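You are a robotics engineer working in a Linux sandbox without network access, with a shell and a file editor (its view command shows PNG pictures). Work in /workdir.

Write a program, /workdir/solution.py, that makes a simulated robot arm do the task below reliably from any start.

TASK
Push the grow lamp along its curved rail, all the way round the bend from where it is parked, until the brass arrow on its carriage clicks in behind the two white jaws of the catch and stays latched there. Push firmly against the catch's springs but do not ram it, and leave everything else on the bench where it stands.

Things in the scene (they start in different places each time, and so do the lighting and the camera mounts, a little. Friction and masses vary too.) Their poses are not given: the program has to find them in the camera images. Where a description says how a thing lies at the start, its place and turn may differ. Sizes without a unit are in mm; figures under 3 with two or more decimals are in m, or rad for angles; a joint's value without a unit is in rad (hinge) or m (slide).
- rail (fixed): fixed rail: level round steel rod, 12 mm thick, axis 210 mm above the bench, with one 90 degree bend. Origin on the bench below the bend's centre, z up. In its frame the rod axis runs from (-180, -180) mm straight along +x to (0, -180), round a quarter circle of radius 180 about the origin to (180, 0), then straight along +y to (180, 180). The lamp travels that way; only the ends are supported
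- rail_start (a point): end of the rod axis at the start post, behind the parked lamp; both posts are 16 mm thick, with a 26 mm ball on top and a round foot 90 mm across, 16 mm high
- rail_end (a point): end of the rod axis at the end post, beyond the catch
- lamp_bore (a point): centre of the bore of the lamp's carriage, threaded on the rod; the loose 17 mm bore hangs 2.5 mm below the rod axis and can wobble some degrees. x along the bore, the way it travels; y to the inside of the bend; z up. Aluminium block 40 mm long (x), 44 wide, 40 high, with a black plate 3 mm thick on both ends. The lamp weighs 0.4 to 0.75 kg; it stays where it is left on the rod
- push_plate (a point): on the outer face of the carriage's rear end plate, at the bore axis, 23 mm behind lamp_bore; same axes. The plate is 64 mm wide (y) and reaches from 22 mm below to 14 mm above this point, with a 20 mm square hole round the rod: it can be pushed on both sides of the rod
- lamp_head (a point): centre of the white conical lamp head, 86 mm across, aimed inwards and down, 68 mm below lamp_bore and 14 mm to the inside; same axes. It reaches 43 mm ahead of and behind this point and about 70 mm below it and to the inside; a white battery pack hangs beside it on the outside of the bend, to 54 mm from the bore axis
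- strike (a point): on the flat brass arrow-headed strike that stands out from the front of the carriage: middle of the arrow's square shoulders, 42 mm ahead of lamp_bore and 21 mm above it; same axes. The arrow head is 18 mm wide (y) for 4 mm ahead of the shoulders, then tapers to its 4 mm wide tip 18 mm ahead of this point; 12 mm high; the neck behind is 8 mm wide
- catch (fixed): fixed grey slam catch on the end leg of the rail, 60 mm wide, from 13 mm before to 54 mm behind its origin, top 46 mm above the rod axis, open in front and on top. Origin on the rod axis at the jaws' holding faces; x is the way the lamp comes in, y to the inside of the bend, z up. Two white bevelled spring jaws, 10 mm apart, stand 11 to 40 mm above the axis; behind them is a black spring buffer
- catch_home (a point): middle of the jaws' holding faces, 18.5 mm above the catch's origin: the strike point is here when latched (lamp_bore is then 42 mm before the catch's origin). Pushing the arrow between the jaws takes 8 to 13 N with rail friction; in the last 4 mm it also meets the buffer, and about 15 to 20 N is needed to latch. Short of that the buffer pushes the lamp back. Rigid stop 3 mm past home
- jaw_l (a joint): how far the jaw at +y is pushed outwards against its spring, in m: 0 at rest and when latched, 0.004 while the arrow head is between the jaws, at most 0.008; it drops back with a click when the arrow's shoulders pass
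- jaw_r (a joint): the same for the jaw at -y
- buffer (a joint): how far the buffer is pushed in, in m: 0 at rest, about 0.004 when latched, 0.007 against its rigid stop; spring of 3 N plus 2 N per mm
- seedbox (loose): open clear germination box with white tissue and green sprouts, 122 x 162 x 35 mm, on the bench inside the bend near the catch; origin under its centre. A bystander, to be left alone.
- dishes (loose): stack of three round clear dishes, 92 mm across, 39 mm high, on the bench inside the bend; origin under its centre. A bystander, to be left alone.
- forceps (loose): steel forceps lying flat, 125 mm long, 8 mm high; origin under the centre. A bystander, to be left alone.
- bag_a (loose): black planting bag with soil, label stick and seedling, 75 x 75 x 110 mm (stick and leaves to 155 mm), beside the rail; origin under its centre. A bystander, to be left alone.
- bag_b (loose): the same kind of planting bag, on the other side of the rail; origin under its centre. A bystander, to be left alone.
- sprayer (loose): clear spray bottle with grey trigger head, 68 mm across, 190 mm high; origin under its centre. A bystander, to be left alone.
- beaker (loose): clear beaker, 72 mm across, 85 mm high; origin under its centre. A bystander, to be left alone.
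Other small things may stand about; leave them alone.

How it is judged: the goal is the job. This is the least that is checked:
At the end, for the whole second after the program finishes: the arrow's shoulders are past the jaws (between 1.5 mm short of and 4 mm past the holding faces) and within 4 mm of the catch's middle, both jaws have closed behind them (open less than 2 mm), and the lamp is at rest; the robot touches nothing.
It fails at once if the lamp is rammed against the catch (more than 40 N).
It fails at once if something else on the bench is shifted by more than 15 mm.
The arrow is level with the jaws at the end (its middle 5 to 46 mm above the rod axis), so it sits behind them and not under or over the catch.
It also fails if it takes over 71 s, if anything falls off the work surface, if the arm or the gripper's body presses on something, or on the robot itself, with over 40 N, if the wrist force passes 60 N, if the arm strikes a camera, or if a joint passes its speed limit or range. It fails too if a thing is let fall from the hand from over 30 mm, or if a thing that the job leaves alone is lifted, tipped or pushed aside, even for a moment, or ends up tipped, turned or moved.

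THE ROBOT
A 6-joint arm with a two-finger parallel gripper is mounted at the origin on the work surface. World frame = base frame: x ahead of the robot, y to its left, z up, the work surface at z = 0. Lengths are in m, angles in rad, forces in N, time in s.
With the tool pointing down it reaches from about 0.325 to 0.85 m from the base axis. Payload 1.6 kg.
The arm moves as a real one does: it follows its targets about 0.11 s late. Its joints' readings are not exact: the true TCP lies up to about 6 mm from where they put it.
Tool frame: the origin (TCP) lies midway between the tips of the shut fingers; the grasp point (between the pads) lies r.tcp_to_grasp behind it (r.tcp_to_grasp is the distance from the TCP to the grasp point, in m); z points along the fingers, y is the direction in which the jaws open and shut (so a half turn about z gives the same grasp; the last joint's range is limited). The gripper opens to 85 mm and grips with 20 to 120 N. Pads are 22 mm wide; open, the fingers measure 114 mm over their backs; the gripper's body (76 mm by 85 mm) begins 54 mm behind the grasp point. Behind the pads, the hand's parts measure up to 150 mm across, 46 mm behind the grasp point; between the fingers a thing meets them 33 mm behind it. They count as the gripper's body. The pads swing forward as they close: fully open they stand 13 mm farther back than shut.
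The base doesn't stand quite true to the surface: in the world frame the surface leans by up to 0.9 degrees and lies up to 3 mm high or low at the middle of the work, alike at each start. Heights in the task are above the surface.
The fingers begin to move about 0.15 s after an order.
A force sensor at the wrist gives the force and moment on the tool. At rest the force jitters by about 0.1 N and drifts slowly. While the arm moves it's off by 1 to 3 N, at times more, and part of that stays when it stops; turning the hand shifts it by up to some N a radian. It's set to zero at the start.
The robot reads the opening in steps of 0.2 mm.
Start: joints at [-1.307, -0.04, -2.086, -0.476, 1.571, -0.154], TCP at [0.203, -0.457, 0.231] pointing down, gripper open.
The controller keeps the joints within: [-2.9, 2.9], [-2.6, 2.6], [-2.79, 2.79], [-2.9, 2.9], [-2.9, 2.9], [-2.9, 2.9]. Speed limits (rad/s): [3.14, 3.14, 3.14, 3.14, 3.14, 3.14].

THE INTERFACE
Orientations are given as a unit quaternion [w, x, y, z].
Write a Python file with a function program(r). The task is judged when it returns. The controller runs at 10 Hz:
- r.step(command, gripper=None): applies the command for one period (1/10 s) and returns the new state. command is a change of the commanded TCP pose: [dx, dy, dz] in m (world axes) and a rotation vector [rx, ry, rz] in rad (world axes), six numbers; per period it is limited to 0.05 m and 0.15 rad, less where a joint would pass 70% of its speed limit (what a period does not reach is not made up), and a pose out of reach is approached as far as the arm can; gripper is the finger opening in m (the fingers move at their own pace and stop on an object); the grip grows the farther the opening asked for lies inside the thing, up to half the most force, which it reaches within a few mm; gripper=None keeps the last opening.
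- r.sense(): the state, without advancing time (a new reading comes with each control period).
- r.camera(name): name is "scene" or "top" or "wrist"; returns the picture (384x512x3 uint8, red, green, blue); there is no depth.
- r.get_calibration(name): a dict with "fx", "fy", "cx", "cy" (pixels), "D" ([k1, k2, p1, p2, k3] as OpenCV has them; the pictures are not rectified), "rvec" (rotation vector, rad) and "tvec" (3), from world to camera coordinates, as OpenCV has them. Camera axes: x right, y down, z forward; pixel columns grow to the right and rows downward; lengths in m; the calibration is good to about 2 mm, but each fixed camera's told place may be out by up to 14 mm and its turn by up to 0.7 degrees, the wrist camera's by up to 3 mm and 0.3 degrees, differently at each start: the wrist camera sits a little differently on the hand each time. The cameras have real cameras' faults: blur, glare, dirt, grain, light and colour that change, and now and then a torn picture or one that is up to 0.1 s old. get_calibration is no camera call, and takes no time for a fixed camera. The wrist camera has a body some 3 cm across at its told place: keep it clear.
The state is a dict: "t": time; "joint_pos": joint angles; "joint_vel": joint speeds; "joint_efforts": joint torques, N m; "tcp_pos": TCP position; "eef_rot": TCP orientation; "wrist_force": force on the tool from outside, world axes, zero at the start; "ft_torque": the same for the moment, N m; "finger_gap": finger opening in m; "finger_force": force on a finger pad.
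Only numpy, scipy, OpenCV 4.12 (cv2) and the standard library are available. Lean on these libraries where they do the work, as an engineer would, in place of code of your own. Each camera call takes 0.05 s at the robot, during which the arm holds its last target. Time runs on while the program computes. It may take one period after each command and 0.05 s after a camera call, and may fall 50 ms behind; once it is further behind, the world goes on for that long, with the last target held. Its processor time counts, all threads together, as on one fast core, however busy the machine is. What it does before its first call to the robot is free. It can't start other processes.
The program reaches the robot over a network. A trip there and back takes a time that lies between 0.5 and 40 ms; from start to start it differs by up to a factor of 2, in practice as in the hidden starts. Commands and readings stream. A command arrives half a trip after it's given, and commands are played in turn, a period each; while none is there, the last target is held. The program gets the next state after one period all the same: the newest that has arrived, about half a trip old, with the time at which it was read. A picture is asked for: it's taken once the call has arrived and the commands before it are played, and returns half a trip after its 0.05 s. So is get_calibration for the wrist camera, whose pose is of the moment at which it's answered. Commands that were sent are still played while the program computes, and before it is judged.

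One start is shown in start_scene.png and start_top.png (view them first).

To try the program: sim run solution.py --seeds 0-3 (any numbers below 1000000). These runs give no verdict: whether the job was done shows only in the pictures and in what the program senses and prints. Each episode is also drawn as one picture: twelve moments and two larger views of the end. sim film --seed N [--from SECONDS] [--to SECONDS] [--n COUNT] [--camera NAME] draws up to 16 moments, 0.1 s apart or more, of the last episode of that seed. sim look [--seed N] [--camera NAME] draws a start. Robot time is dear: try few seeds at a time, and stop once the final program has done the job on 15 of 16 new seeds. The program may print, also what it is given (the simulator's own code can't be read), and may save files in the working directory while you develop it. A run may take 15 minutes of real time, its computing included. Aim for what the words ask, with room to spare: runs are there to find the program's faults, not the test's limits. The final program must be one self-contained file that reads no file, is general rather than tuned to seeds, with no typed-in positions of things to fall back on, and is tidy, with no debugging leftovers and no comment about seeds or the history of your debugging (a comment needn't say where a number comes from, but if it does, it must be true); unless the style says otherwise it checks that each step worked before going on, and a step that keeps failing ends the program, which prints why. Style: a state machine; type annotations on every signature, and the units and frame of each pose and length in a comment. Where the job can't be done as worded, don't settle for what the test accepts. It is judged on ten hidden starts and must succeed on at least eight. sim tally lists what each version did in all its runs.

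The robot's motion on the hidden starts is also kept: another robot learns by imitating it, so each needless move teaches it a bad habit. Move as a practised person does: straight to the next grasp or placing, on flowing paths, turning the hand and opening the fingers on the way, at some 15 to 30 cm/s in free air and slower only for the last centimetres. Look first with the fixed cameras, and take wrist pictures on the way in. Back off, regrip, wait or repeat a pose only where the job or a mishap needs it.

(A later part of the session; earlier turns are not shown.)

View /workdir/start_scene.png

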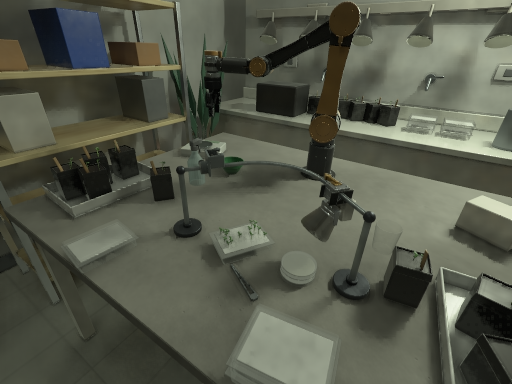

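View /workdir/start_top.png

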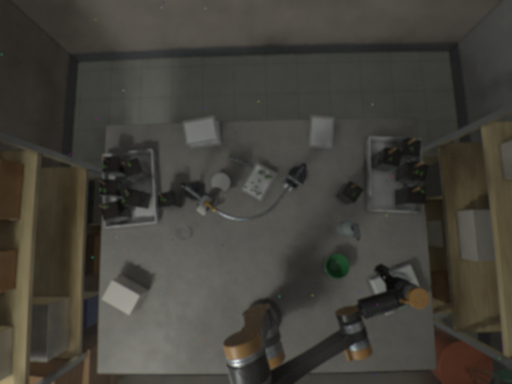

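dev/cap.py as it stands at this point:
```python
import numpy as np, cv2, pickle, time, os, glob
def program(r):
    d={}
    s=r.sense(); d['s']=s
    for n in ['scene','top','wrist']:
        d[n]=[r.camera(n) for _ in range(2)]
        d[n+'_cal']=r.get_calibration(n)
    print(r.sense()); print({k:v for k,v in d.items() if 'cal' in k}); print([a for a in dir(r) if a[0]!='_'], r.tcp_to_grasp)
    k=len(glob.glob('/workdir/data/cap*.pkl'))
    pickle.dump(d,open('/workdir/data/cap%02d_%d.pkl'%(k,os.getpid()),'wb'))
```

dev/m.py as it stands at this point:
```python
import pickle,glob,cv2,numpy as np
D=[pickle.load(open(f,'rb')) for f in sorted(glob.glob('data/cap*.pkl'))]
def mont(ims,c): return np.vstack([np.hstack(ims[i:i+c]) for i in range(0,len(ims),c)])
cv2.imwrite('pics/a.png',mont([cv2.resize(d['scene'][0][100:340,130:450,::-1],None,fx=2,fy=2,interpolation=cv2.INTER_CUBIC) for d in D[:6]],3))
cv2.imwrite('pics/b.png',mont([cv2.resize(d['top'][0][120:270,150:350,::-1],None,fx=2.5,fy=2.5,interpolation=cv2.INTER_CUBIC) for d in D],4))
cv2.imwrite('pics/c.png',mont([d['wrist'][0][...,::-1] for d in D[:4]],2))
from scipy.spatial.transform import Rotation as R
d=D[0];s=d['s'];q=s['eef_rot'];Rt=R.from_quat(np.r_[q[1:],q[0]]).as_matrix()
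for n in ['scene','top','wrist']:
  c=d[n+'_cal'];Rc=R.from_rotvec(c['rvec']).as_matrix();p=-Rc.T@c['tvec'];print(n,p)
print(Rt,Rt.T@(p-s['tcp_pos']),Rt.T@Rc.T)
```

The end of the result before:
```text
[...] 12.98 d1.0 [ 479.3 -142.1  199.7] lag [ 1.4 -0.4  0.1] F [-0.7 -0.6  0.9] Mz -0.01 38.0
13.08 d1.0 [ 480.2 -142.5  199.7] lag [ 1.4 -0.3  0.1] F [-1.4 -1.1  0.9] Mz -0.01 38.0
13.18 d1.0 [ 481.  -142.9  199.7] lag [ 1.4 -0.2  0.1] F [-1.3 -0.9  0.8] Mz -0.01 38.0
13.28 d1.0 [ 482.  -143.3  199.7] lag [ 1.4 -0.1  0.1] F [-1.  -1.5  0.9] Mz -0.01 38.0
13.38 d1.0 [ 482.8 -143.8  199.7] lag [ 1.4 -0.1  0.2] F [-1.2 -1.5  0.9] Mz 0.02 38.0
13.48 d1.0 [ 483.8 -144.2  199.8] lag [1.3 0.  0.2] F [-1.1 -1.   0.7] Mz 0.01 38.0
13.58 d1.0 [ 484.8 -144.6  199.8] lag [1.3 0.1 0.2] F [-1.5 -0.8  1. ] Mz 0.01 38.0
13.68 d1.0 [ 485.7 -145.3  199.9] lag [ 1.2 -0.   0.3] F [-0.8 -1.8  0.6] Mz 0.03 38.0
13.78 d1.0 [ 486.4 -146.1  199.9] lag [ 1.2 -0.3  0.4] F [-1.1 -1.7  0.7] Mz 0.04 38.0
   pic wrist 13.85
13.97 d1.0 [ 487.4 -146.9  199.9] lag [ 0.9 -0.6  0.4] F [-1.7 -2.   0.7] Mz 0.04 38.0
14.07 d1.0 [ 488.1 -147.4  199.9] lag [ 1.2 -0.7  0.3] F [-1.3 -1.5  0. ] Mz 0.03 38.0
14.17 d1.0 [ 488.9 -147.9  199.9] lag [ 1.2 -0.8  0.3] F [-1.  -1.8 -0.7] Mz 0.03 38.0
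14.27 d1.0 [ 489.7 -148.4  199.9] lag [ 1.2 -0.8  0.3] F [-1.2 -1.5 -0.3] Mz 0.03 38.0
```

```bash
cd /workdir; cat > solution.py <<'E'
"""Push the grow lamp round its rail until its arrow latches in the catch.

The half-shut fingers straddle the rod behind the carriage and push its rear plate, the hand
turning with the rail. The fixed cameras find rail, lamp and catch; a wrist picture on the way in
corrects them; the latching push is governed by force; a last wrist picture checks the result.

Units are m, rad, N and s unless a comment says px. Frames:
  world    the robot's base frame, z up.
  rail     origin on the bench below the bend's centre, x along the first leg, z up.
  station  distance along the rod axis from the start post. The track frame at a station has its
           origin on the rod axis, x the way the lamp travels, y to the inside of the bend, z up.
A rail pose is [x, y, z, yaw] of the rail frame in the world. A hand pose is [x, y, z, heading] of
the TCP in the world, tool pointing down; heading is the direction of the tool's x axis, which is
the side that carries the wrist camera.
"""
from __future__ import annotations

from dataclasses import dataclass
from enum import Enum, auto
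from typing import Any, Callable, Protocol

import cv2
import numpy as np
from scipy.interpolate import BPoly
from scipy.optimize import least_squares
from scipy.spatial.transform import Rotation

Array = np.ndarray
UP = np.array([0.0, 0.0, 1.0])

# Rail (m, rail frame).
LEG = 0.180
BEND_RADIUS = 0.180
RAIL_LENGTH = 2 * LEG + BEND_RADIUS * np.pi / 2
ROD_HEIGHT = 0.210
ROD_RADIUS = 0.006
BALL_RADIUS = 0.013
POST_RADIUS = 0.008
FOOT_RADIUS = 0.045
FOOT_HEIGHT = 0.016

# Lamp and catch (m, track frame).
BORE_TO_PLATE = 0.023       # push plate behind the bore's centre
BORE_TO_SHOULDERS = 0.042   # arrow's shoulders ahead of the bore's centre
ARROW_TOP = 0.0245          # above the rod axis
JAW_TOP = 0.040             # above the rod axis
JAWS_TO_HOLLOW = 0.015      # middle of the catch's dark hollow, beyond the holding faces
JAW_TRAVEL = 0.018          # lamp's travel from touching the jaws to latching
# Outline of the brass strike seen from above: (x, half width) from its shoulders.
STRIKE_OUTLINE = np.array([[-0.046, 0.011], [-0.025, 0.011], [-0.025, 0.004], [0.0, 0.004],
                           [0.0, 0.009], [0.004, 0.009], [0.018, 0.002]])

# Hand (m; heights are of the TCP above the rod axis).
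FINGER_GAP = 0.038          # clears the rod and overlaps the plate by 13 mm on each side
BORE_TO_TCP = BORE_TO_PLATE + 0.011     # along the track while the pads' sides touch the plate
PUSH_HEIGHT = -0.008
HOVER_HEIGHT = 0.065
TRANSIT_HEIGHT = 0.130      # of the control points of the arc over the bench
LEAVE_HEIGHT = 0.050
STAND_OFF = 0.020           # from pads to plate when coming down
BACK_OFF = 0.012            # from the end of the latching push when leaving
INNER_REACH = 0.345         # least distance from the base axis in transit
LAST_JOINT_LIMIT = 2.83     # rad, just inside the joint's range

# Motion (s, m/s, m/s^2).
PERIOD = 0.1
TRANSIT_SPEED = 0.28
LIFT_SPEED = 0.15
PUSH_SPEED = 0.15
TOUCH_SPEED = 0.05
CREEP_SPEED = 0.022
FREE_ACCELERATION = 0.5
PUSH_ACCELERATION = 0.25
CREEP_MARGIN = 0.006        # m, creep this far before the jaws are expected
CATCH_SEARCH = 0.040        # m, give up this far past the expected latch

# Forces (N).
BUMP_FORCE = 10.0           # change that counts as a collision in free air
CATCH_FORCE = 7.0           # rise along the track that means the lamp has met something
SIDE_FORCE = 15.0           # across the track or vertical while the lamp slides
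LATCH_FORCE = 21.0          # above the sliding friction; a further try adds LATCH_FORCE_STEP
LATCH_FORCE_STEP = 2.5
WRIST_FORCE_LIMIT = 38.0
# Latching speed (m/s) against the greatest resistance so far (N): slow before the rigid stop.
LATCH_RESISTANCES = (2.0, 8.0, 12.0, 16.0)
LATCH_SPEEDS = (CREEP_SPEED, 0.012, 0.006, 0.003)

# Vision.
PLAN_CELL = 0.004           # m, grid of the search for the rail
PLAN_X = np.arange(0.15, 1.0, PLAN_CELL)    # m, world: the bench in front of the robot
PLAN_Y = np.arange(-0.55, 0.55, PLAN_CELL)
PATCH_CELL = 0.0005         # m, grid of close-ups along the track
MIN_FIXED_MATCH = 0.36      # outline matches, 0 to 1
MIN_WRIST_MATCH = 0.25
MIN_ARROW_MATCH = 0.5       # normalised correlation
MIN_JAW_CONTRAST = 0.2      # log brightness
LATCHED_WITHIN = 0.002      # m; an unlatched arrow is pushed back at least 4 mm
MAX_TRIES = 3


class Robot(Protocol):
    def step(self, command: Array, gripper: float | None = None) -> dict[str, Any]: ...
    def sense(self) -> dict[str, Any]: ...
    def camera(self, name: str) -> Array: ...
    def get_calibration(self, name: str) -> dict[str, Any]: ...


# ------------------------------------------------------------------------------------ geometry

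def unit(vectors: Array) -> Array:
    return vectors / np.linalg.norm(vectors, axis=-1, keepdims=True)


def yaw_matrix(yaw: float) -> Array:
    return cv2.Rodrigues(yaw * UP)[0]


def rod_axis(stations: Array | float) -> tuple[Array, Array]:
    """Points (m) and unit tangents of the rod axis at the stations (m), in the rail frame."""
    stations = np.asarray(stations, float)
    turn = np.clip((stations - LEG) / BEND_RADIUS, 0.0, np.pi / 2)
    tangents = np.stack([np.cos(turn), np.sin(turn), np.zeros_like(turn)], -1)
    on_bend = BEND_RADIUS * np.cross(tangents, UP) + ROD_HEIGHT * UP
    return on_bend + tangents * (stations - LEG - turn * BEND_RADIUS)[..., None], tangents


def to_world(rail: Array, points: Array) -> Array:
    """Points (m) from the rail frame to the world, given the rail pose."""
    return points @ yaw_matrix(rail[3]).T + rail[:3]


def track_frame(rail: Array, station: float) -> tuple[Array, Array]:
    """Origin (m) and axes (as rows) of the track frame at the station (m), in the world."""
    point, tangent = rod_axis(station)
    ahead = yaw_matrix(rail[3]) @ tangent
    return to_world(rail, point), np.array([ahead, np.cross(UP, ahead), UP])


# -------------------------------------------------------------------------------------- vision

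class View:
    """A picture and the calibration of its camera."""

    def __init__(self, name: str, picture: Array, calibration: dict[str, Any]) -> None:
        self.name = name
        self.log_rgb = cv2.GaussianBlur(np.log(picture.astype(np.float32) + 15), (0, 0), 0.6)
        self.matrix = np.array([[calibration["fx"], 0, calibration["cx"]],
                                [0, calibration["fy"], calibration["cy"]], [0, 0, 1]])
        self.distortion = np.asarray(calibration["D"], float)
        self.rotation = Rotation.from_rotvec(calibration["rvec"]).as_matrix()  # world to camera
        self.centre = -self.rotation.T @ calibration["tvec"]                   # m, world
        self.error = np.zeros(6)    # fitted error of the told pose: shift (m), turn (rad), world

    def project(self, points: Array) -> Array:
        """Pixels of the points (m, world)."""
        rays = (points - self.centre - self.error[:3]) @ cv2.Rodrigues(self.error[3:])[0]
        rays = rays.reshape(-1, 3) @ self.rotation.T
        # Far outside the picture the distortion model folds back, so such rays are held outside.
        rays = np.clip(rays / np.maximum(rays[:, 2:], 1e-3), -1.1, 1.1)
        pixels, _ = cv2.projectPoints(rays, np.zeros(3), np.zeros(3), self.matrix, self.distortion)
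        return pixels.reshape(*points.shape[:-1], 2)

    def sample(self, pixels: Array) -> Array:
        """Log colours at a two-dimensional array of pixels."""
        return cv2.remap(self.log_rgb, pixels.astype(np.float32), None, cv2.INTER_LINEAR,
                         borderMode=cv2.BORDER_REPLICATE)

    def shows(self, pixels: Array) -> Array:
        """Which pixels lie inside the picture and are not covered by the half-shut gripper."""
        column, row = pixels.T
        height, width = self.log_rgb.shape[:2]
        inside = (column > 3) & (column < width - 4) & (row > 3) & (row < height - 4)
        if self.name == "wrist":
            inside &= (row < 232) | ((row < 340) & (abs(column - 244) < 48))
        return inside

    def rectify(self, origin: Array, axes: Array, xs: Array, ys: Array, z: float) -> Array:
        """Log colours on the grid xs by ys at height z (m) of a frame (origin in m, world)."""
        grid = np.stack(np.meshgrid(xs, ys, [z], indexing="ij"), -1)[:, :, 0]
        return self.sample(self.project(origin + grid @ axes))


def blur(image: Array, sigma: float) -> Array:
    return cv2.GaussianBlur(image, (0, 0), sigma)


def line_maps(plan: Array, count: int) -> list[Array]:
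    """For count directions over half a turn: how much each cell looks like a thin steel rod."""
    grey = plan.mean(2)
    blue = plan[..., 2] - plan[..., :2].mean(2)
    i, j = np.mgrid[-7:8, -7:8]
    maps = []
    for angle in np.arange(count) * np.pi / count:
        along = np.cos(angle) * i + np.sin(angle) * j
        across = np.cos(angle) * j - np.sin(angle) * i
        strips = [np.exp(-along ** 2 / 8 - (across - offset) ** 2 / 0.72) for offset in (-3, 0, 3)]
        left, middle, right = (strip / strip.sum() for strip in strips)
        ridge = middle - (left + right) / 2
        strength = np.maximum(abs(cv2.filter2D(grey, -1, ridge))
                              + np.maximum(cv2.filter2D(blue, -1, ridge), 0)
                              - abs(cv2.filter2D(grey, -1, left - right)), 0)
        maps.append(blur(strength / (strength + 0.03), 0.8))
    return maps


def rail_candidates(top: View, count: int) -> list[Array]:
    """Distinct rough rail poses, best first, voted for by rod, brass, dark balls and dark feet."""
    plan = top.rectify(np.zeros(3), np.eye(3), PLAN_X, PLAN_Y, ROD_HEIGHT)
    grey = plan.mean(2)
    floor = top.rectify(np.zeros(3), np.eye(3), PLAN_X, PLAN_Y, FOOT_HEIGHT).mean(2)
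    red, green, blue = cv2.split(plan - np.median(plan[::4, ::4], axis=(0, 1)))
    brass = cv2.dilate(blur(np.minimum(red - blue, 3 * (red - green) + 0.1), 1.0), np.ones((3, 3)))
    posts = (np.clip((blur(grey, 6) - blur(grey, 1.5)) / 0.3, 0, 1)
             + np.clip((blur(floor, 14) - blur(floor, 5)) / 0.3, 0, 1))
    pad = int(np.hypot(LEG, BEND_RADIUS) / PLAN_CELL) + 2   # cells
    lines = [np.pad(line, pad) for line in line_maps(plan, 12)]
    brass, posts = np.pad(np.clip(brass / 0.3, 0, 1), pad), np.pad(posts, pad)
    rod, tangents = rod_axis(np.linspace(0.20, RAIL_LENGTH - 0.11, 28))
    parking, _ = rod_axis(np.arange(0.10, 0.22, 0.015))
    ends, _ = rod_axis(np.array([0.0, RAIL_LENGTH]))

    def under(evidence: Array, point: Array, turn: Array) -> Array:
        """The evidence under a point (m, rail frame) for every place of the rail's origin."""
        i, j, _ = np.rint(turn @ point / PLAN_CELL).astype(int) + pad
        return evidence[i:i + len(PLAN_X), j:j + len(PLAN_Y)]

    peaks = []
    for yaw in np.radians(np.arange(-180, 180, 4)):
        turn = yaw_matrix(yaw)
        directions = (np.arctan2(tangents[:, 1], tangents[:, 0]) + yaw) / np.pi * len(lines)
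        votes = sum(under(lines[round(d) % len(lines)], p, turn) for p, d in zip(rod, directions))
        votes = (votes / len(rod) + 0.15 * np.max([under(brass, p, turn) for p in parking], 0)
                 + 0.06 * sum(under(posts, p, turn) for p in ends))
        i, j = np.unravel_index(votes.argmax(), votes.shape)
        peaks.append([votes[i, j], PLAN_X[i], PLAN_Y[j], 0.0, yaw])
    poses: list[Array] = []
    for pose in np.array(sorted(peaks, reverse=True))[:, 1:]:
        if all(np.linalg.norm((pose - other) * [1, 1, 1, BEND_RADIUS]) > 0.02 for other in poses):
            poses.append(pose)
    return poses[:count]


def outline_pairs(rail: Array, view: View, stations: Array) -> Array:
    """Opposite outline points (2 x n x 3, m, rail frame) of the rod at the stations (m) and of
    balls, posts and feet, as the view sees them."""
    eye = yaw_matrix(rail[3]).T @ (view.centre - rail[:3])
    points, tangents = rod_axis(stations)
    middles, radii = [points], [ROD_RADIUS * unit(np.cross(tangents, points - eye))]
    angles = np.arange(8)[:, None] * np.pi / 8
    for end in rod_axis(np.array([0.0, RAIL_LENGTH]))[0]:
        ray = unit(end - eye)
        side = unit(np.cross(ray, UP))
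        middles.append(np.tile(end, (8, 1)))
        radii.append(BALL_RADIUS * (np.cos(angles) * side + np.sin(angles) * np.cross(ray, side)))
        middles.append(np.tile([*end[:2], 0.6 * FOOT_HEIGHT], (8, 1)))
        radii.append(FOOT_RADIUS * (np.cos(angles) * side + np.sin(angles) * np.cross(UP, side))
                     + 0.4 * FOOT_HEIGHT * UP)
        if view.name == "scene":
            middles.append(end - np.outer(np.linspace(0.03, 0.16, 8), UP))
            radii.append(np.tile(POST_RADIUS * side, (8, 1)))
    middle, radius = np.vstack(middles), np.vstack(radii)
    return np.array([middle - radius, middle + radius])


def match_pairs(view: View, pairs: Array, reach: float) -> tuple[Array, Array, Array]:
    """Slide each pair of pixels along its own line, by up to reach (px), onto a pair of edges.
    Returns the pairs' new middles (px), their directions and the edges' strengths (0 to 1)."""
    middle, span = pairs.mean(0), pairs[1] - pairs[0]
    across = unit(span)
    along = across[:, ::-1] * [1, -1]
    half = np.maximum(np.linalg.norm(span, axis=1) / 2, 1.6)
    shifts = np.arange(-reach - 1, reach + 1.01, 0.5)
    strength = 1.0
    for side in (-half, half):
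        pixels = middle[:, None] + (shifts + side[:, None])[..., None] * across[:, None]
        profile = np.mean([view.sample(pixels + k * along[:, None]) for k in (-1.5, 0, 1.5)], 0)
        edge = np.linalg.norm(profile[:, 4:] - profile[:, :-4], axis=2)
        strength = strength * np.sqrt(edge / (edge + 0.25))
    shifts = shifts[2:-2]
    best = (strength * (1 - 0.35 * (shifts / reach) ** 2)).argmax(1)
    peak = strength[np.arange(len(best)), best]
    near = abs(shifts - shifts[best, None]) <= 1.5
    shift = np.average(np.broadcast_to(shifts, near.shape), axis=1,
                       weights=near * np.maximum(strength - 0.7 * peak[:, None], 1e-9))
    return middle + shift[:, None] * across, across, peak


def fit_rail(start: Array, prior: Array, prior_sigma: Array, views: list[View],
             stations: Array) -> tuple[Array, float]:
    """Fit the rail pose and each view's pose error to the outlines, with the rod bare at the
    stations (m). Returns the rail pose and how well the outlines match (0 to 1)."""
    error_sigma = {"top": (0.007, 0.006), "scene": (0.007, 0.006), "wrist": (0.0015, 0.003)}  # m, rad
    sigma = np.concatenate([prior_sigma, *(np.repeat(error_sigma[v.name], 3) for v in views)])
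    mean = np.r_[prior, np.zeros(6 * len(views))]
    matches: list[tuple[Array, Array, Array, Array]] = []

    def adopt(scaled: Array) -> Array:
        """Give the views their errors from a parameter vector and return its rail pose."""
        values = mean + sigma * scaled
        for view, error in zip(views, values[4:].reshape(-1, 6)):
            view.error = error
        return values[:4]

    def misses(scaled: Array) -> Array:
        """Distances (px) from the modelled outlines to the matched ones."""
        rail = adopt(scaled)
        return np.concatenate([((view.project(to_world(rail, points)) - pixels) * across).sum(1)
                               for view, (points, pixels, across, _) in zip(views, matches)])

    def residuals(scaled: Array, strengths: Array, tolerance: float) -> Array:
        """Bounded outline residuals, so that stray edges cannot pull far, and the priors."""
        miss = misses(scaled)
        return np.r_[miss * np.sqrt(strengths / (1 + (miss / tolerance) ** 2)), scaled]

    scaled = np.r_[(start - prior) / prior_sigma, np.zeros(6 * len(views))]
    for reach, tolerance in ((10, 5.0), (7, 2.5), (4, 1.5), (3, 1.0)):    # px
        rail = adopt(scaled)
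        matches.clear()
        for view in views:
            points = outline_pairs(rail, view, stations)
            pixels = view.project(to_world(rail, points))
            seen = view.shows(pixels[0]) & view.shows(pixels[1])
            if seen.sum() < 6:
                return rail, 0.0
            found = match_pairs(view, pixels[:, seen], min(reach, 4) if view.name == "top" else reach)
            matches.append((points[:, seen].mean(0), *found))
        strengths = np.concatenate([match[3] for match in matches])
        scaled = least_squares(residuals, scaled, args=(strengths, tolerance),
                               ftol=1e-2, max_nfev=8).x
    return adopt(scaled), float(np.mean(strengths * np.exp(-misses(scaled) ** 2 / 2)))


def find_arrow(view: View, rail: Array, bore: float, reach: Array) -> tuple[Array, float]:
    """Look for the brass strike of a lamp expected at the station bore (m), within reach (x, y).
    Returns its offset (x, y; m, track frame) from the expected place, and the correlation."""
    corner, size = np.array([-0.052, -0.016]), np.array([0.076, 0.032])     # m, from the shoulders
    outline = np.vstack([STRIKE_OUTLINE, STRIKE_OUTLINE[::-1] * [1, -1]])
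    template = np.zeros(np.rint(size / PATCH_CELL).astype(int), np.float32)
    cv2.fillPoly(template, [np.rint((outline - corner) / PATCH_CELL).astype(np.int32)[:, ::-1]], 1.0)
    xs, ys = (np.arange(c - r, c + s + r, PATCH_CELL) for c, s, r in zip(corner, size, reach))
    patch = view.rectify(*track_frame(rail, bore), xs + BORE_TO_SHOULDERS, ys, ARROW_TOP)
    brass = patch[..., 0] - patch[..., 2]
    brass = np.clip(brass - np.median(brass), 0.0, 0.5)
    scores = cv2.matchTemplate(brass, blur(template, 2.0), cv2.TM_CCOEFF_NORMED)
    best = np.unravel_index(scores.argmax(), scores.shape)
    return np.array(best) * PATCH_CELL - reach, float(scores[best])


def find_catch(top: View, rail: Array) -> float:
    """Station (m) of the jaws' holding faces, from the dark hollow behind them."""
    xs = np.arange(0.03, LEG, 0.001)
    last_leg = RAIL_LENGTH - LEG
    patch = top.rectify(*track_frame(rail, last_leg), xs, np.arange(-0.012, 0.0121, 0.002), ARROW_TOP)
    profile = blur(patch.mean((1, 2))[None], 3.0)[0]
    wall = 20   # cells from the hollow to the lighter jaws and back wall
    middle = profile[wall:-wall]
    depth = (profile[:-2 * wall] + profile[2 * wall:]) / 2 - middle
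    hollow = np.argmax((depth - middle)[:-12]) + wall    # the last cells are the end post's ball
    return float(last_leg + xs[hollow] - JAWS_TO_HOLLOW)


def find_jaws(view: View, rail: Array, shoulders: float, side: float) -> tuple[Array, float]:
    """How far (m) each white jaw's holding face lies ahead of the arrow's shoulders, which are at
    the given station and y (m, track frame), and the lesser of the two edges' contrasts."""
    xs = np.arange(-0.012, 0.024, PATCH_CELL)
    width = 8   # cells on either side of the edge
    faces, contrasts = [], []
    for sign in (1, -1):
        ys = side + sign * np.arange(0.011, 0.016, PATCH_CELL)
        profile = view.rectify(*track_frame(rail, shoulders), xs, ys, JAW_TOP).mean((1, 2))
        drop = np.correlate(profile, np.repeat([1.0, -1.0], width) / width, "valid")
        faces.append(xs[drop.argmax() + width] - PATCH_CELL / 2)
        contrasts.append(drop.max())
    return np.array(faces), float(min(contrasts))


# -------------------------------------------------------------------------------------- motion

def pace(path: Array, limits: Array, acceleration: float) -> Array:
    """Fractional indices into a dense path of hand poses, one per period, that start from rest
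    and keep to the acceleration (m/s^2) and to the speed limit (m/s) at each pose."""
    steps = np.maximum(np.linalg.norm(np.diff(path[:, :3], axis=0), axis=1), 1e-9)
    gain = 2 * acceleration * np.r_[0.0, np.cumsum(steps)]
    squares = np.r_[0.0, limits[1:]] ** 2
    squares = np.minimum.accumulate(squares - gain) + gain
    squares = np.minimum.accumulate((squares + gain)[::-1])[::-1] - gain
    speeds = np.sqrt(np.maximum(squares, 1e-12))
    times = np.r_[0.0, np.cumsum(2 * steps / (speeds[:-1] + speeds[1:]))]
    ticks = np.linspace(0.0, times[-1], int(np.ceil(times[-1] / PERIOD)) + 1)[1:]
    return np.interp(ticks, times, np.arange(len(path)))


def pick(values: Array, index: float) -> Array:
    """The row at a fractional index."""
    low = min(int(index), len(values) - 2)
    return values[low] + (index - low) * (values[low + 1] - values[low])


def bezier(controls: list[Array], count: int = 200) -> Array:
    """Dense points on the Bezier curve with these control points, in their units and frame."""
    return BPoly(np.array(controls)[:, None], [0.0, 1.0])(np.linspace(0.0, 1.0, count))


class Arm:
    """Keeps the commanded hand pose and the newest readings."""

    def __init__(self, robot: Robot) -> None:
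        self.robot = robot
        self.state = robot.sense()
        tool_x = Rotation.from_quat(self.state["eef_rot"], scalar_first=True).apply([1, 0, 0])
        position, joints = self.state["tcp_pos"], self.state["joint_pos"]
        self.pose = np.r_[position, np.arctan2(tool_x[1], tool_x[0])]   # hand pose, world
        # With the tool down, the TCP lies side_offset (m) beside the arm's plane, and the last
        # joint stands at first joint - heading + joint_offset (rad).
        self.side_offset = position[1] * np.cos(joints[0]) - position[0] * np.sin(joints[0])
        self.joint_offset = joints[5] - joints[0] + self.pose[3]

    @property
    def force(self) -> Array:
        """Force on the tool (N, world)."""
        return np.asarray(self.state["wrist_force"])

    def nearest_heading(self, position: Array, heading: float) -> float:
        """The heading (rad) closest to the wanted one that the last joint allows at the position
        (m, world)."""
        first = (np.arctan2(position[1], position[0])
                 - np.arcsin(self.side_offset / np.hypot(*position[:2])))
        last = (first - heading + self.joint_offset + np.pi / 2) % (2 * np.pi) - np.pi / 2
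        return float(first + self.joint_offset - min(last, LAST_JOINT_LIMIT))

    def step_to(self, pose: Array) -> None:
        """Command the hand pose (world) for one period."""
        change = pose - self.pose
        self.state = self.robot.step(np.r_[change[:3], 0.0, 0.0, change[3]], gripper=FINGER_GAP)
        self.pose = pose

    def glide(self, path: Array, speed: float, guarded: bool = True) -> bool:
        """Follow dense hand poses (world) from rest to rest at up to speed (m/s). A guarded move
        stops and returns False if the hand meets something."""
        before = self.force
        for index in pace(path, np.r_[np.full(len(path) - 1, speed), 0.0], FREE_ACCELERATION):
            self.step_to(pick(path, index))
            if guarded and np.linalg.norm(self.force - before) > BUMP_FORCE:
                return False
        return True

    def view(self, name: str) -> View:
        return View(name, self.robot.camera(name), self.robot.get_calibration(name))


# ------------------------------------------------------------------------------- state machine

class State(Enum):
    SURVEY = auto()     # find rail, lamp and catch with the fixed cameras
    APPROACH = auto()   # fly to above the rod behind the lamp
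    ALIGN = auto()      # correct rail and lamp with a wrist picture
    PUSH = auto()       # come down astride the rod and push the lamp up to the catch
    LATCH = auto()      # press the arrow through the jaws
    LEAVE = auto()      # back off and lift clear
    VERIFY = auto()     # see that the arrow is behind the jaws
    DONE = auto()


@dataclass
class Setback(Exception):
    """A step did not work: why, and the state that may put it right (None if there is none)."""
    reason: str
    resume: State | None


class LampJob:
    def __init__(self, robot: Robot) -> None:
        self.arm = Arm(robot)
        self.rail = np.zeros(4)     # rail pose, world
        self.bore = 0.0             # m, station of the lamp's bore
        self.home = 0.0             # m, station of the bore when latched
        self.sliding = 0.0          # N, force read along the track while the lamp slides freely
        self.latch_force = LATCH_FORCE

    def run(self) -> None:
        steps: dict[State, Callable[[], State]] = {
            State.SURVEY: self.survey, State.APPROACH: self.approach, State.ALIGN: self.align,
            State.PUSH: self.push, State.LATCH: self.latch, State.LEAVE: self.leave,
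            State.VERIFY: self.verify}
        failures = dict.fromkeys(State, 0)
        state = State.SURVEY
        while state is not State.DONE:
            try:
                state = steps[state]()
            except Setback as setback:
                failures[state] += 1
                print(f"{state.name} failed: {setback.reason}")
                if setback.resume is None or failures[state] >= MAX_TRIES:
                    print("Giving up: the lamp is not known to be latched.")
                    return
                state = setback.resume
        print("The lamp is latched in the catch.")

    def hand_pose(self, bore: float, height: float) -> Array:
        """Hand pose (world) centred on the rod and square to the plate of a lamp at the station
        bore (m), with the TCP at height (m) above the rod axis."""
        position = to_world(self.rail, rod_axis(bore - BORE_TO_TCP)[0]) + height * UP
        ahead = track_frame(self.rail, bore)[1][0]
        return np.r_[position, self.arm.nearest_heading(position, np.arctan2(ahead[1], ahead[0]))]

    def track_force(self, bore: float) -> Array:
        """Force that the hand exerts (N, track frame at the station bore)."""
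        return -track_frame(self.rail, bore)[1] @ self.arm.force

    def withdraw(self, bore: float, back: float, height: float) -> None:
        """From pushing at the station bore, curve back and up to height above the rod (all m)."""
        low, high = self.hand_pose(bore - back, PUSH_HEIGHT), self.hand_pose(bore - back, height)
        self.arm.glide(bezier([self.arm.pose, low, low, high]), LIFT_SPEED, guarded=False)

    def survey(self) -> State:
        top, scene = self.arm.view("top"), self.arm.view("scene")
        bare = np.r_[np.linspace(0.025, 0.075, 4), np.linspace(0.21, RAIL_LENGTH - 0.11, 24)]
        sigma = np.array([0.05, 0.05, 0.003, 0.3])      # m, m, m, rad
        for guess in rail_candidates(top, 8):
            rail, match = fit_rail(guess, guess, sigma, [top, scene], bare)
            if match < MIN_FIXED_MATCH:
                continue
            middle = 2 * LEG / 3    # m, station about which the first leg is searched
            offset, score = find_arrow(top, rail, middle, np.array([0.07, 0.006]))
            if score >= MIN_ARROW_MATCH:
                self.rail, self.bore = rail, middle + offset[0]
                self.home = find_catch(top, rail) - BORE_TO_SHOULDERS
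                return State.APPROACH
        raise Setback("the fixed cameras show no rail with the lamp on it", State.SURVEY)

    def approach(self) -> State:
        start, goal = self.arm.pose, self.hand_pose(self.bore - STAND_OFF, HOVER_HEIGHT)
        rise, fall = start + 0.15 * (goal - start), goal.copy()
        rise[2] = fall[2] = self.rail[2] + ROD_HEIGHT + TRANSIT_HEIGHT
        fall[2] -= 0.02
        path = bezier([start, rise, fall, goal])
        # Bow the path outwards if it would pass too near the base.
        radii = np.linalg.norm(path[:, :2], axis=1)
        bow = np.sin(np.linspace(0.0, np.pi, len(path))) * max(INNER_REACH - radii.min(), 0.0)
        path[:, :2] *= (1 + bow / radii)[:, None]
        if not self.arm.glide(path, TRANSIT_SPEED):
            raise Setback("the hand met something on its way to the lamp", None)
        return State.ALIGN

    def align(self) -> State:
        wrist = self.arm.view("wrist")
        offset, score = find_arrow(wrist, self.rail, self.bore, np.array([0.03, 0.03]))
        if score < MIN_ARROW_MATCH:
            raise Setback("the wrist camera does not see the arrow", State.ALIGN)
        start = self.rail + np.r_[offset @ track_frame(self.rail, self.bore)[1][:2], 0.0]
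        behind = np.arange(max(0.02, self.bore - 0.13), self.bore - 0.035, 0.005)
        ahead = np.arange(self.bore + 0.07, min(self.bore + 0.12, self.home + 0.02), 0.005)
        sigma = np.array([0.006, 0.006, 0.003, 0.006])      # m, m, m, rad
        rail, match = fit_rail(start, self.rail, sigma, [wrist], np.r_[behind, ahead])
        if match < MIN_WRIST_MATCH:
            raise Setback("the wrist camera does not see the rod behind the lamp", State.ALIGN)
        self.rail = rail
        self.bore += find_arrow(wrist, rail, self.bore, np.array([0.03, 0.008]))[0][0]
        return State.PUSH

    def push(self) -> State:
        # The way down and along the rail, as rows of (bore station, height).
        entry, touch = self.bore - STAND_OFF, self.bore - 0.005
        corner = np.array([entry, PUSH_HEIGHT])
        down = bezier([np.array([entry, HOVER_HEIGHT]), corner, corner, corner,
                       np.array([touch, PUSH_HEIGHT])], 40)
        along = np.arange(touch + 0.001, max(self.home - JAW_TRAVEL - CREEP_MARGIN, touch), 0.002)
        way = np.vstack([down, np.c_[along, np.full(len(along), PUSH_HEIGHT)]])
        path = np.array([self.hand_pose(*row) for row in way])
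        # The correction from the wrist picture is blended in above the rod.
        blend = np.clip((way[:, 1] - 0.02) / (HOVER_HEIGHT - 0.02), 0.0, 1.0)
        path += np.outer(blend ** 2 * (3 - 2 * blend), self.arm.pose - path[0])
        meeting = (way[:, 1] < PUSH_HEIGHT + 0.01) & (way[:, 0] < self.bore + 0.004)
        limits = np.where(meeting, TOUCH_SPEED, PUSH_SPEED)
        limits[-1] = CREEP_SPEED

        forces = [self.track_force(self.bore)] * 3
        for index in pace(path, limits, PUSH_ACCELERATION):
            self.arm.step_to(pick(path, index))
            bore, height = pick(way, index)
            self.bore = max(self.bore, bore)
            force = self.track_force(bore)
            change = force - np.median(forces[-12:], axis=0)
            if bore < touch and np.linalg.norm(change) > BUMP_FORCE:
                above = self.hand_pose(entry, HOVER_HEIGHT)
                self.arm.glide(bezier([self.arm.pose, above]), LIFT_SPEED, guarded=False)
                raise Setback(f"the fingers met something {height * 1000:.0f} mm above the rod",
                              State.ALIGN)
            if change[0] > CATCH_FORCE and bore > self.home - JAW_TRAVEL - CATCH_SEARCH:
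                break
            if change[0] > LATCH_FORCE or np.linalg.norm(force[1:]) > SIDE_FORCE:
                self.withdraw(bore, STAND_OFF, HOVER_HEIGHT)
                raise Setback("the lamp or a finger binds on the rail", State.ALIGN)
            forces.append(force)
        self.sliding = float(np.median(forces[-12:], axis=0)[0])
        return State.LATCH

    def latch(self) -> State:
        bore = self.commanded_bore()
        peak = 0.0
        while True:
            force = self.track_force(bore)
            peak = max(peak, force[0] - self.sliding)
            if peak >= self.latch_force or np.linalg.norm(force) > WRIST_FORCE_LIMIT:
                self.bore = bore
                return State.LEAVE
            if bore > self.home + CATCH_SEARCH:
                self.withdraw(bore, BACK_OFF, LEAVE_HEIGHT)
                raise Setback("no catch was felt where it was seen", None)
            bore += PERIOD * np.interp(peak, LATCH_RESISTANCES, LATCH_SPEEDS)
            self.arm.step_to(self.hand_pose(bore, PUSH_HEIGHT))

    def commanded_bore(self) -> float:
        """Station (m) of the lamp that the commanded hand pose would just touch on the last leg."""
        origin, axes = track_frame(self.rail, RAIL_LENGTH)
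        return float(RAIL_LENGTH + axes[0] @ (self.arm.pose[:3] - origin) + BORE_TO_TCP)

    def leave(self) -> State:
        self.withdraw(self.bore, BACK_OFF, LEAVE_HEIGHT)
        return State.VERIFY

    def verify(self) -> State:
        wrist = self.arm.view("wrist")
        offset, score = find_arrow(wrist, self.rail, self.bore, np.array([0.025, 0.02]))
        if score < MIN_ARROW_MATCH:
            raise Setback("the wrist camera does not see the arrow", State.VERIFY)
        self.bore += offset[0]
        faces, contrast = find_jaws(wrist, self.rail, self.bore + BORE_TO_SHOULDERS, offset[1])
        if contrast < MIN_JAW_CONTRAST:
            raise Setback("the wrist camera does not see the jaws", State.VERIFY)
        if faces.mean() > LATCHED_WITHIN:
            self.home = self.bore + faces.mean()
            self.latch_force += LATCH_FORCE_STEP
            raise Setback(f"the arrow is {faces.mean() * 1000:.1f} mm short of the holding faces",
                          State.PUSH)
        return State.DONE


def program(r: Robot) -> None:
    cv2.setNumThreads(1)
    LampJob(r).run()
E
cat > dev/t3.py <<'E'
import pickle,glob,time,sys
sys.path.insert(0,'/workdir')
from solution import *
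np.set_printoptions(suppress=True,linewidth=200,precision=1)
cv2.setNumThreads(1)
bare = np.r_[np.linspace(0.025, 0.075, 4), np.linspace(0.21, RAIL_LENGTH - 0.11, 24)];sig=np.array([0.05, 0.05, 0.003, 0.3])
def surv(top,sc,n=1):
    t=time.time();C=rail_candidates(top,8);t1=time.time()-t
    oth=[round(fit_rail(g,g,sig,[top,sc],bare)[1],2) for g in C[1:n]]
    t=time.time();rail,m=fit_rail(C[0],C[0],sig,[top,sc],bare);t2=time.time()-t
    o,s=find_arrow(top,rail,.12,np.array([.07,.006]));c=find_catch(top,rail)
    print('t %.2f %.2f'%(t1,t2),rail*[1e3,1e3,1e3,57.3],'m %.2f'%m,oth,'bore %.0f y%.1f sc %.2f catch %.0f'%(120+o[0]*1e3,o[1]*1e3,s,c*1e3))
    return rail,.12+o[0],c
if __name__=='__main__':
  for f in sorted(glob.glob('data/cap*.pkl')):
    d=pickle.load(open(f,'rb'))
    for k in (0,1): surv(View('top',d['top'][k],d['top_cal']),View('scene',d['scene'][k],d['scene_cal']),8 if k==0 else 1)
  for f in ['data/run_cf709bee.pkl','data/run_7cb49fd7.pkl']:
    L=pickle.load(open(f,'rb'));V=[View(e[1],e[2],L[i+1][2]) for i,e in enumerate(L) if e[0]=='cam']
    rail,bore,c=surv(V[0],V[1])
    for w in V[2:4]:
        t=time.time();o,s=find_arrow(w,rail,bore,np.array([.03,.03]))
        start=rail+np.r_[o@track_frame(rail,bore)[1][:2],0]
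        r2,m=fit_rail(start,rail,np.array([0.006, 0.006, 0.003, 0.006]),[w],np.r_[np.arange(.02,bore-.035,.005),np.arange(bore+.07,bore+.12,.005)])
        o2,s2=find_arrow(w,r2,bore,np.array([.03,.008]))
        print('  %.2f'%(time.time()-t),o*1e3,'%.2f'%s,(r2-rail)*[1e3,1e3,1e3,57.3],'%.2f'%m,w.error*1e3,o2*1e3)
    for w in V[-8:]:
        o,s=find_arrow(w,r2,c-.042,np.array([.035,.02]));fa,co=find_jaws(w,r2,c+o[0],o[1]);print('    ',o*1e3,'%.2f'%s,fa*1e3,'%.2f'%co)
    P=[V[3].rectify(*track_frame(r2,bore+o2[0]),np.arange(-.06,.05,.00025)+.042,np.arange(-.04,.04,.00025),ARROW_TOP)]+[w.rectify(*track_frame(r2,c+o[0]),np.arange(-.06,.05,.00025),np.arange(-.04,.04,.00025),z) for z in (ARROW_TOP,JAW_TOP)]
    im=(np.exp(np.hstack(P))-15).clip(0,255).astype(np.uint8)[...,::-1].copy()
    for y in (-.046,-.025,0,.018): im[int((y+.06)/.00025),::4]=(0,0,255)
    cv2.imwrite('pics/r_%s.png'%f[9:11],im)
  cv2.imwrite('pics/a.png',np.vstack([cv2.imread('pics/r_cf.png'),cv2.imread('pics/r_7c.png')]))
E
OMP_NUM_THREADS=1 python3 dev/t3.py
```

View /workdir/pics/a.png

```text
t 0.25 0.04 [ 556.5   41.9    0.9 -131.1] m 0.59 [0.58, 0.59, 0.33, 0.31, 0.31, 0.2, 0.22] bore 153 y0.5 sc 0.88 catch 551
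t 0.23 0.04 [ 556.6   41.8    0.9 -131.1] m 0.59 [] bore 153 y0.5 sc 0.87 catch 551
t 0.23 0.05 [ 534.7   39.1    2.6 -157.6] m 0.56 [0.56, 0.36, 0.35, 0.22, 0.26, 0.24, 0.28] bore 142 y2.5 sc 0.87 catch 571
t 0.23 0.05 [ 534.8   38.9    2.6 -157.6] m 0.56 [] bore 142 y3.0 sc 0.87 catch 571
t 0.26 0.05 [ 575.6  -26.7   -0.3 -153.5] m 0.56 [0.55, 0.31, 0.2, 0.22, 0.34, 0.21, 0.27] bore 123 y-0.5 sc 0.90 catch 564
t 0.25 0.05 [ 575.4  -26.6   -0.2 -153.5] m 0.56 [] bore 124 y-0.5 sc 0.90 catch 565
t 0.24 0.06 [ 572.8   10.8   -1.  -114.5] m 0.34 [0.15, 0.41, 0.17, 0.15, 0.19, 0.27, 0.41] bore 144 y1.0 sc 0.86 catch 550
t 0.25 0.06 [ 572.8   10.8   -1.1 -114.6] m 0.35 [] bore 145 y1.0 sc 0.86 catch 550
t 0.31 0.04 [ 662.4  -65.1    0.9 -144.9] m 0.53 [0.35, 0.27, 0.26, 0.28, 0.22, 0.24, 0.26] bore 118 y0.0 sc 0.85 catch 546
t 0.26 0.05 [ 662.6  -65.     0.8 -144.8] m 0.53 [] bore 118 y0.0 sc 0.85 catch 546
t 0.25 0.04 [ 580.1  111.2    2.1 -154.2] m 0.53 [0.51, 0.53, 0.45, 0.22, 0.27, 0.27, 0.22] bore 161 y1.0 sc 0.84 catch 543
t 0.24 0.04 [ 580.4  111.4    2.1 -154.2] m 0.53 [] bore 161 y1.0 sc 0.84 catch 543
t 0.24 0.04 [ 547.4  -89.6    0.8 -140. ] m 0.55 [0.45, 0.54, 0.3, 0.36, 0.31, 0.25, 0.22] bore 149 y-1.0 sc 0.85 catch 555
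t 0.24 0.05 [ 546.9  -90.1    0.7 -139.9] m 0.54 [] bore 148 y-1.5 sc 0.84 catch 555
t 0.24 0.05 [ 632.4  -36.5    0.8 -147.8] m 0.54 [0.32, 0.27, 0.27, 0.21, 0.22, 0.21, 0.21] bore 162 y1.0 sc 0.88 catch 572
t 0.23 0.04 [ 632.4  -36.4    0.9 -147.8] m 0.54 [] bore 162 y1.0 sc 0.87 catch 571
t 0.27 0.05 [ 534.8   38.9    2.6 -157.6] m 0.55 [] bore 142 y2.5 sc 0.87 catch 571
  0.09 [-1. -2.] 0.95 [-0.9  1.5 -0.1  0.2] 0.43 [ 0.1 -0.1  0.  -0.6 -0.6 -1.1] [-2.  0.]
  0.05 [ 0.  -1.5] 0.95 [-1.2  1.3  0.2  0.2] 0.41 [ 0.1 -0.1 -0.  -0.4 -0.6 -0.9] [-1.5  0.5]
     [-33.5  -4.5] 0.86 [13.3 14.8] 0.44
     [-23.   -4.5] 0.86 [4.8 6.3] 0.35
     [-14.5  -3.5] 0.85 [12.8 12.8] 0.62
     [-3.5 -3.5] 0.87 [2.3 2.3] 0.58
     [ 4. -3.] 0.87 [-4.7 -4.7] 0.55
     [ 5. -3.] 0.87 [-5.7 -5.7] 0.54
     [ 0.5 -3. ] 0.89 [-2.2 -2.2] 0.58
     [ 0.5 -2.5] 0.90 [-1.7 -1.7] 0.53
t 0.22 0.06 [ 572.4   10.6   -1.1 -114.6] m 0.34 [] bore 144 y0.5 sc 0.86 catch 550
  0.04 [-2.   6.5] 0.96 [ 6.9 -0.8  0.4 -0.1] 0.37 [-0.4  0.  -0.1 -0.4  0.2  0.3] [ 1.  -0.5]
  0.04 [-0.5  6.5] 0.97 [ 4.1 -2.1 -0.2 -0. ] 0.32 [-0.3  0.1  0.   0.1  0.2  0. ] [-0.5  1.5]
     [-35.  -1.] 0.86 [-6.7 10.8] 0.09
     [-27.5  -1.5] 0.92 [-3.7 15.8] 0.15
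     [-18.   -2.5] 0.92 [14.3 14.8] 0.63
     [-8.  -2.5] 0.92 [4.8 5.3] 0.65
     [ 1.  -2.5] 0.91 [-3.7 -3.7] 0.80
     [ 3.  -2.5] 0.91 [-6.2 -5.7] 0.77
     [-1.5 -2.5] 0.94 [-2.2 -2.2] 0.74
     [-2.  -2.5] 0.95 [-1.7 -1.2] 0.66
```

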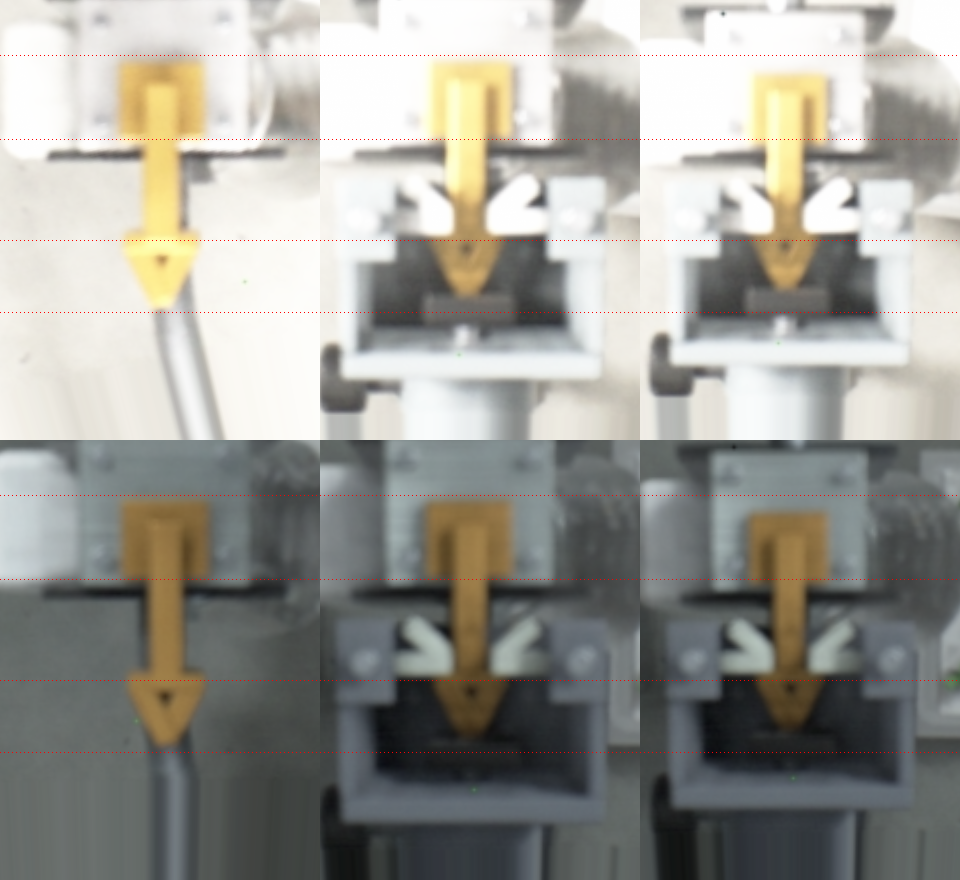

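```bash
cd /workdir; python3 - <<'E'
s=open('solution.py').read()
s=s.replace("[[-0.046, 0.011], [-0.025, 0.011], [-0.025, 0.004],","[[-0.042, 0.010], [-0.024, 0.010], [-0.024, 0.004],")
s=s.replace("""        scaled = least_squares(residuals, scaled, args=(strengths, tolerance),
                               ftol=1e-2, max_nfev=8).x""","""        scaled = least_squares(residuals, scaled, args=(strengths, tolerance), method="lm",
                               x_scale=1.0, ftol=3e-3, max_nfev=150).x""")
s=s.replace("((10, 5.0), (7, 2.5), (4, 1.5), (3, 1.0))","((10, 8.0), (7, 4.0), (5, 2.5), (3, 1.5), (3, 1.0))")
a=s.index("        for guess in rail_candidates(top, 8):");b=s.index("    def approach(")
s=s[:a]+'''        middle = 2 * LEG / 3    # m, station about which the first leg is searched for the lamp
        best = 0.0
        for guess in rail_candidates(top, 8):
            rail, match = fit_rail(guess, guess, sigma, [top, scene], bare)
            offset, score = find_arrow(top, rail, middle, np.array([0.07, 0.006]))
            if match > best and score >= MIN_ARROW_MATCH:
                best, self.rail, self.bore = match, rail, middle + offset[0]
                self.home = find_catch(top, rail) - BORE_TO_SHOULDERS
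            if best >= SURE_FIXED_MATCH:
                break
        if best < MIN_FIXED_MATCH:
            raise Setback("the fixed cameras show no rail with the lamp on it", State.SURVEY)
        return State.APPROACH

'''+s[b:]
s=s.replace("MIN_FIXED_MATCH = 0.36      # outline matches, 0 to 1","SURE_FIXED_MATCH = 0.48     # outline matches, 0 to 1\nMIN_FIXED_MATCH = 0.30").replace("MIN_WRIST_MATCH = 0.25","MIN_WRIST_MATCH = 0.18").replace("MIN_ARROW_MATCH = 0.5 ","MIN_ARROW_MATCH = 0.6 ")
open('solution.py','w').write(s)
E
OMP_NUM_THREADS=1 python3 dev/t3.py
cat > dev/mk.sh <<'E'
cd /workdir; cat solution.py dev/log.py > dev/logged.py
E
sh dev/mk.sh; sim run dev/logged.py --seeds 0-3
```

```text
t 0.28 0.05 [ 556.5   41.9    0.8 -131.1] m 0.59 [0.58, 0.59, 0.33, 0.37, 0.31, 0.2, 0.23] bore 150 y0.5 sc 0.92 catch 551
t 0.24 0.06 [ 556.5   41.9    0.8 -131.1] m 0.59 [] bore 150 y0.5 sc 0.91 catch 551
t 0.24 0.06 [ 534.7   39.1    2.5 -157.6] m 0.56 [0.56, 0.38, 0.39, 0.22, 0.29, 0.23, 0.27] bore 139 y2.5 sc 0.91 catch 571
t 0.24 0.06 [ 534.7   39.     2.5 -157.6] m 0.55 [] bore 139 y3.0 sc 0.91 catch 571
t 0.24 0.05 [ 575.5  -26.6   -0.3 -153.5] m 0.56 [0.56, 0.29, 0.21, 0.26, 0.27, 0.21, 0.24] bore 122 y-0.5 sc 0.91 catch 564
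t 0.23 0.05 [ 575.4  -26.6   -0.2 -153.5] m 0.56 [] bore 122 y-0.5 sc 0.91 catch 565
t 0.24 0.06 [ 561.     7.5   -1.5 -114.8] m 0.32 [0.15, 0.41, 0.18, 0.16, 0.19, 0.26, 0.41] bore 142 y1.0 sc 0.89 catch 551
t 0.24 0.08 [ 562.7    8.3   -1.6 -115.2] m 0.32 [] bore 144 y1.5 sc 0.89 catch 552
t 0.25 0.05 [ 662.5  -65.     0.8 -144.9] m 0.53 [0.41, 0.3, 0.25, 0.28, 0.22, 0.21, 0.27] bore 116 y0.0 sc 0.89 catch 546
t 0.24 0.05 [ 662.7  -64.9    0.8 -144.9] m 0.53 [] bore 116 y0.0 sc 0.89 catch 546
t 0.24 0.06 [ 580.1  111.3    2.1 -154.2] m 0.53 [0.53, 0.53, 0.52, 0.22, 0.28, 0.27, 0.22] bore 159 y1.0 sc 0.89 catch 543
t 0.24 0.06 [ 580.6  111.5    2.1 -154.2] m 0.53 [] bore 159 y1.0 sc 0.89 catch 543
t 0.24 0.05 [ 547.3  -89.7    0.8 -140. ] m 0.55 [0.55, 0.55, 0.3, 0.36, 0.31, 0.25, 0.22] bore 146 y-1.0 sc 0.90 catch 555
t 0.24 0.05 [ 546.9  -90.1    0.7 -139.8] m 0.54 [] bore 146 y-1.5 sc 0.90 catch 555
t 0.24 0.06 [ 632.5  -36.6    0.8 -147.8] m 0.54 [0.29, 0.28, 0.26, 0.21, 0.2, 0.21, 0.22] bore 160 y1.0 sc 0.91 catch 572
t 0.25 0.06 [ 632.4  -36.4    0.8 -147.8] m 0.54 [] bore 160 y1.0 sc 0.91 catch 572
t 0.24 0.06 [ 534.7   39.     2.5 -157.6] m 0.55 [] bore 139 y2.5 sc 0.91 catch 571
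  0.04 [-0.5 -2. ] 0.98 [-0.8  1.5 -0.1  0.2] 0.42 [ 0.  -0.1  0.  -0.6 -0.5 -1. ] [-1.5  0. ]
  0.05 [ 0.5 -1.5] 0.98 [-0.6  1.4 -0.2  0.3] 0.40 [ 0.  -0.1  0.  -0.2 -0.5 -1.1] [-0.5  0. ]
     [-35.  -5.] 0.91 [14.3 16.3] 0.45
     [-26.  -5.] 0.92 [7.8 9.3] 0.36
     [-16.5  -4.5] 0.93 [14.8 14.8] 0.59
     [-6. -4.] 0.94 [4.8 4.8] 0.59
     [ 1.5 -3.5] 0.94 [-2.2 -2.2] 0.56
     [ 3.  -3.5] 0.94 [-4.2 -3.7] 0.55
     [-1.5 -3.5] 0.95 [-0.2 -0.7] 0.59
     [-1.5 -3.5] 0.94 [-0.2 -0.2] 0.51
t 0.23 0.07 [ 562.2    8.1   -1.7 -115. ] m 0.32 [] bore 142 y1.0 sc 0.89 catch 552
  0.05 [-7. 15.] 0.96 [15.8  1.2  1.3  0. ] 0.37 [-1.  -0.1 -0.3 -0.6  0.5 -0.5] [1. 0.]
  0.04 [-5.5 14.5] 0.96 [12.3 -0.8  0.8  0. ] 0.30 [-0.8  0.  -0.2 -0.2  0.6 -0.4] [-1.  2.]
     [-35.   1.] 0.80 [-6.2 11.8] 0.11
     [-29.    0.5] 0.97 [19.8 17.8] 0.14
     [-19.5   0. ] 0.97 [16.3 16.8] 0.63
     [-9.5  0. ] 0.97 [6.8 7.3] 0.65
     [-0.5  0. ] 0.97 [-1.7 -1.7] 0.80
     [1.5 0. ] 0.96 [-4.2 -3.7] 0.77
     [-3.  0.] 0.97 [-0.2  0.3] 0.74
     [-3.5  0. ] 0.96 [-0.2  0.8] 0.66
seed 0: ran (13.37 s, 0.42 s of it while the program computed)
  peaks (forces smoothed over 0.04 s; joint_speed as a share of its limit): {'wrist_N': 26.08, 'joint_speed': 0.41}
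  printed:
    The lamp is latched in the catch.
    log cf709bee
seed 1: ran (13.26 s, 0.88 s of it while the program computed)
  peaks (forces smoothed over 0.04 s; joint_speed as a share of its limit): {'wrist_N': 25.46, 'joint_speed': 0.43}
  printed:
    The lamp is latched in the catch.
    log 7cb49fd7
seed 2: ran (13.33 s, 0.44 s of it while the program computed)
  peaks (forces smoothed over 0.04 s; joint_speed as a share of its limit): {'wrist_N': 26.08, 'joint_speed': 0.46}
  printed:
    The lamp is latched in the catch.
    log 7f29ec33
seed 3: ran (12.69 s, 0.44 s of it while the program computed)
  peaks (forces smoothed over 0.04 s; joint_speed as a share of its limit): {'wrist_N': 24.43, 'joint_speed': 0.4}
  printed:
    The lamp is latched in the catch.
    log e2302e66
seed 0 drawn, picture: /workdir/pics/film_14_0.png
seed 1 drawn, picture: /workdir/pics/film_14_1.png
seed 2 drawn, picture: /workdir/pics/film_14_2.png
seed 3 drawn, picture: /workdir/pics/film_14_3.png
4 run
```

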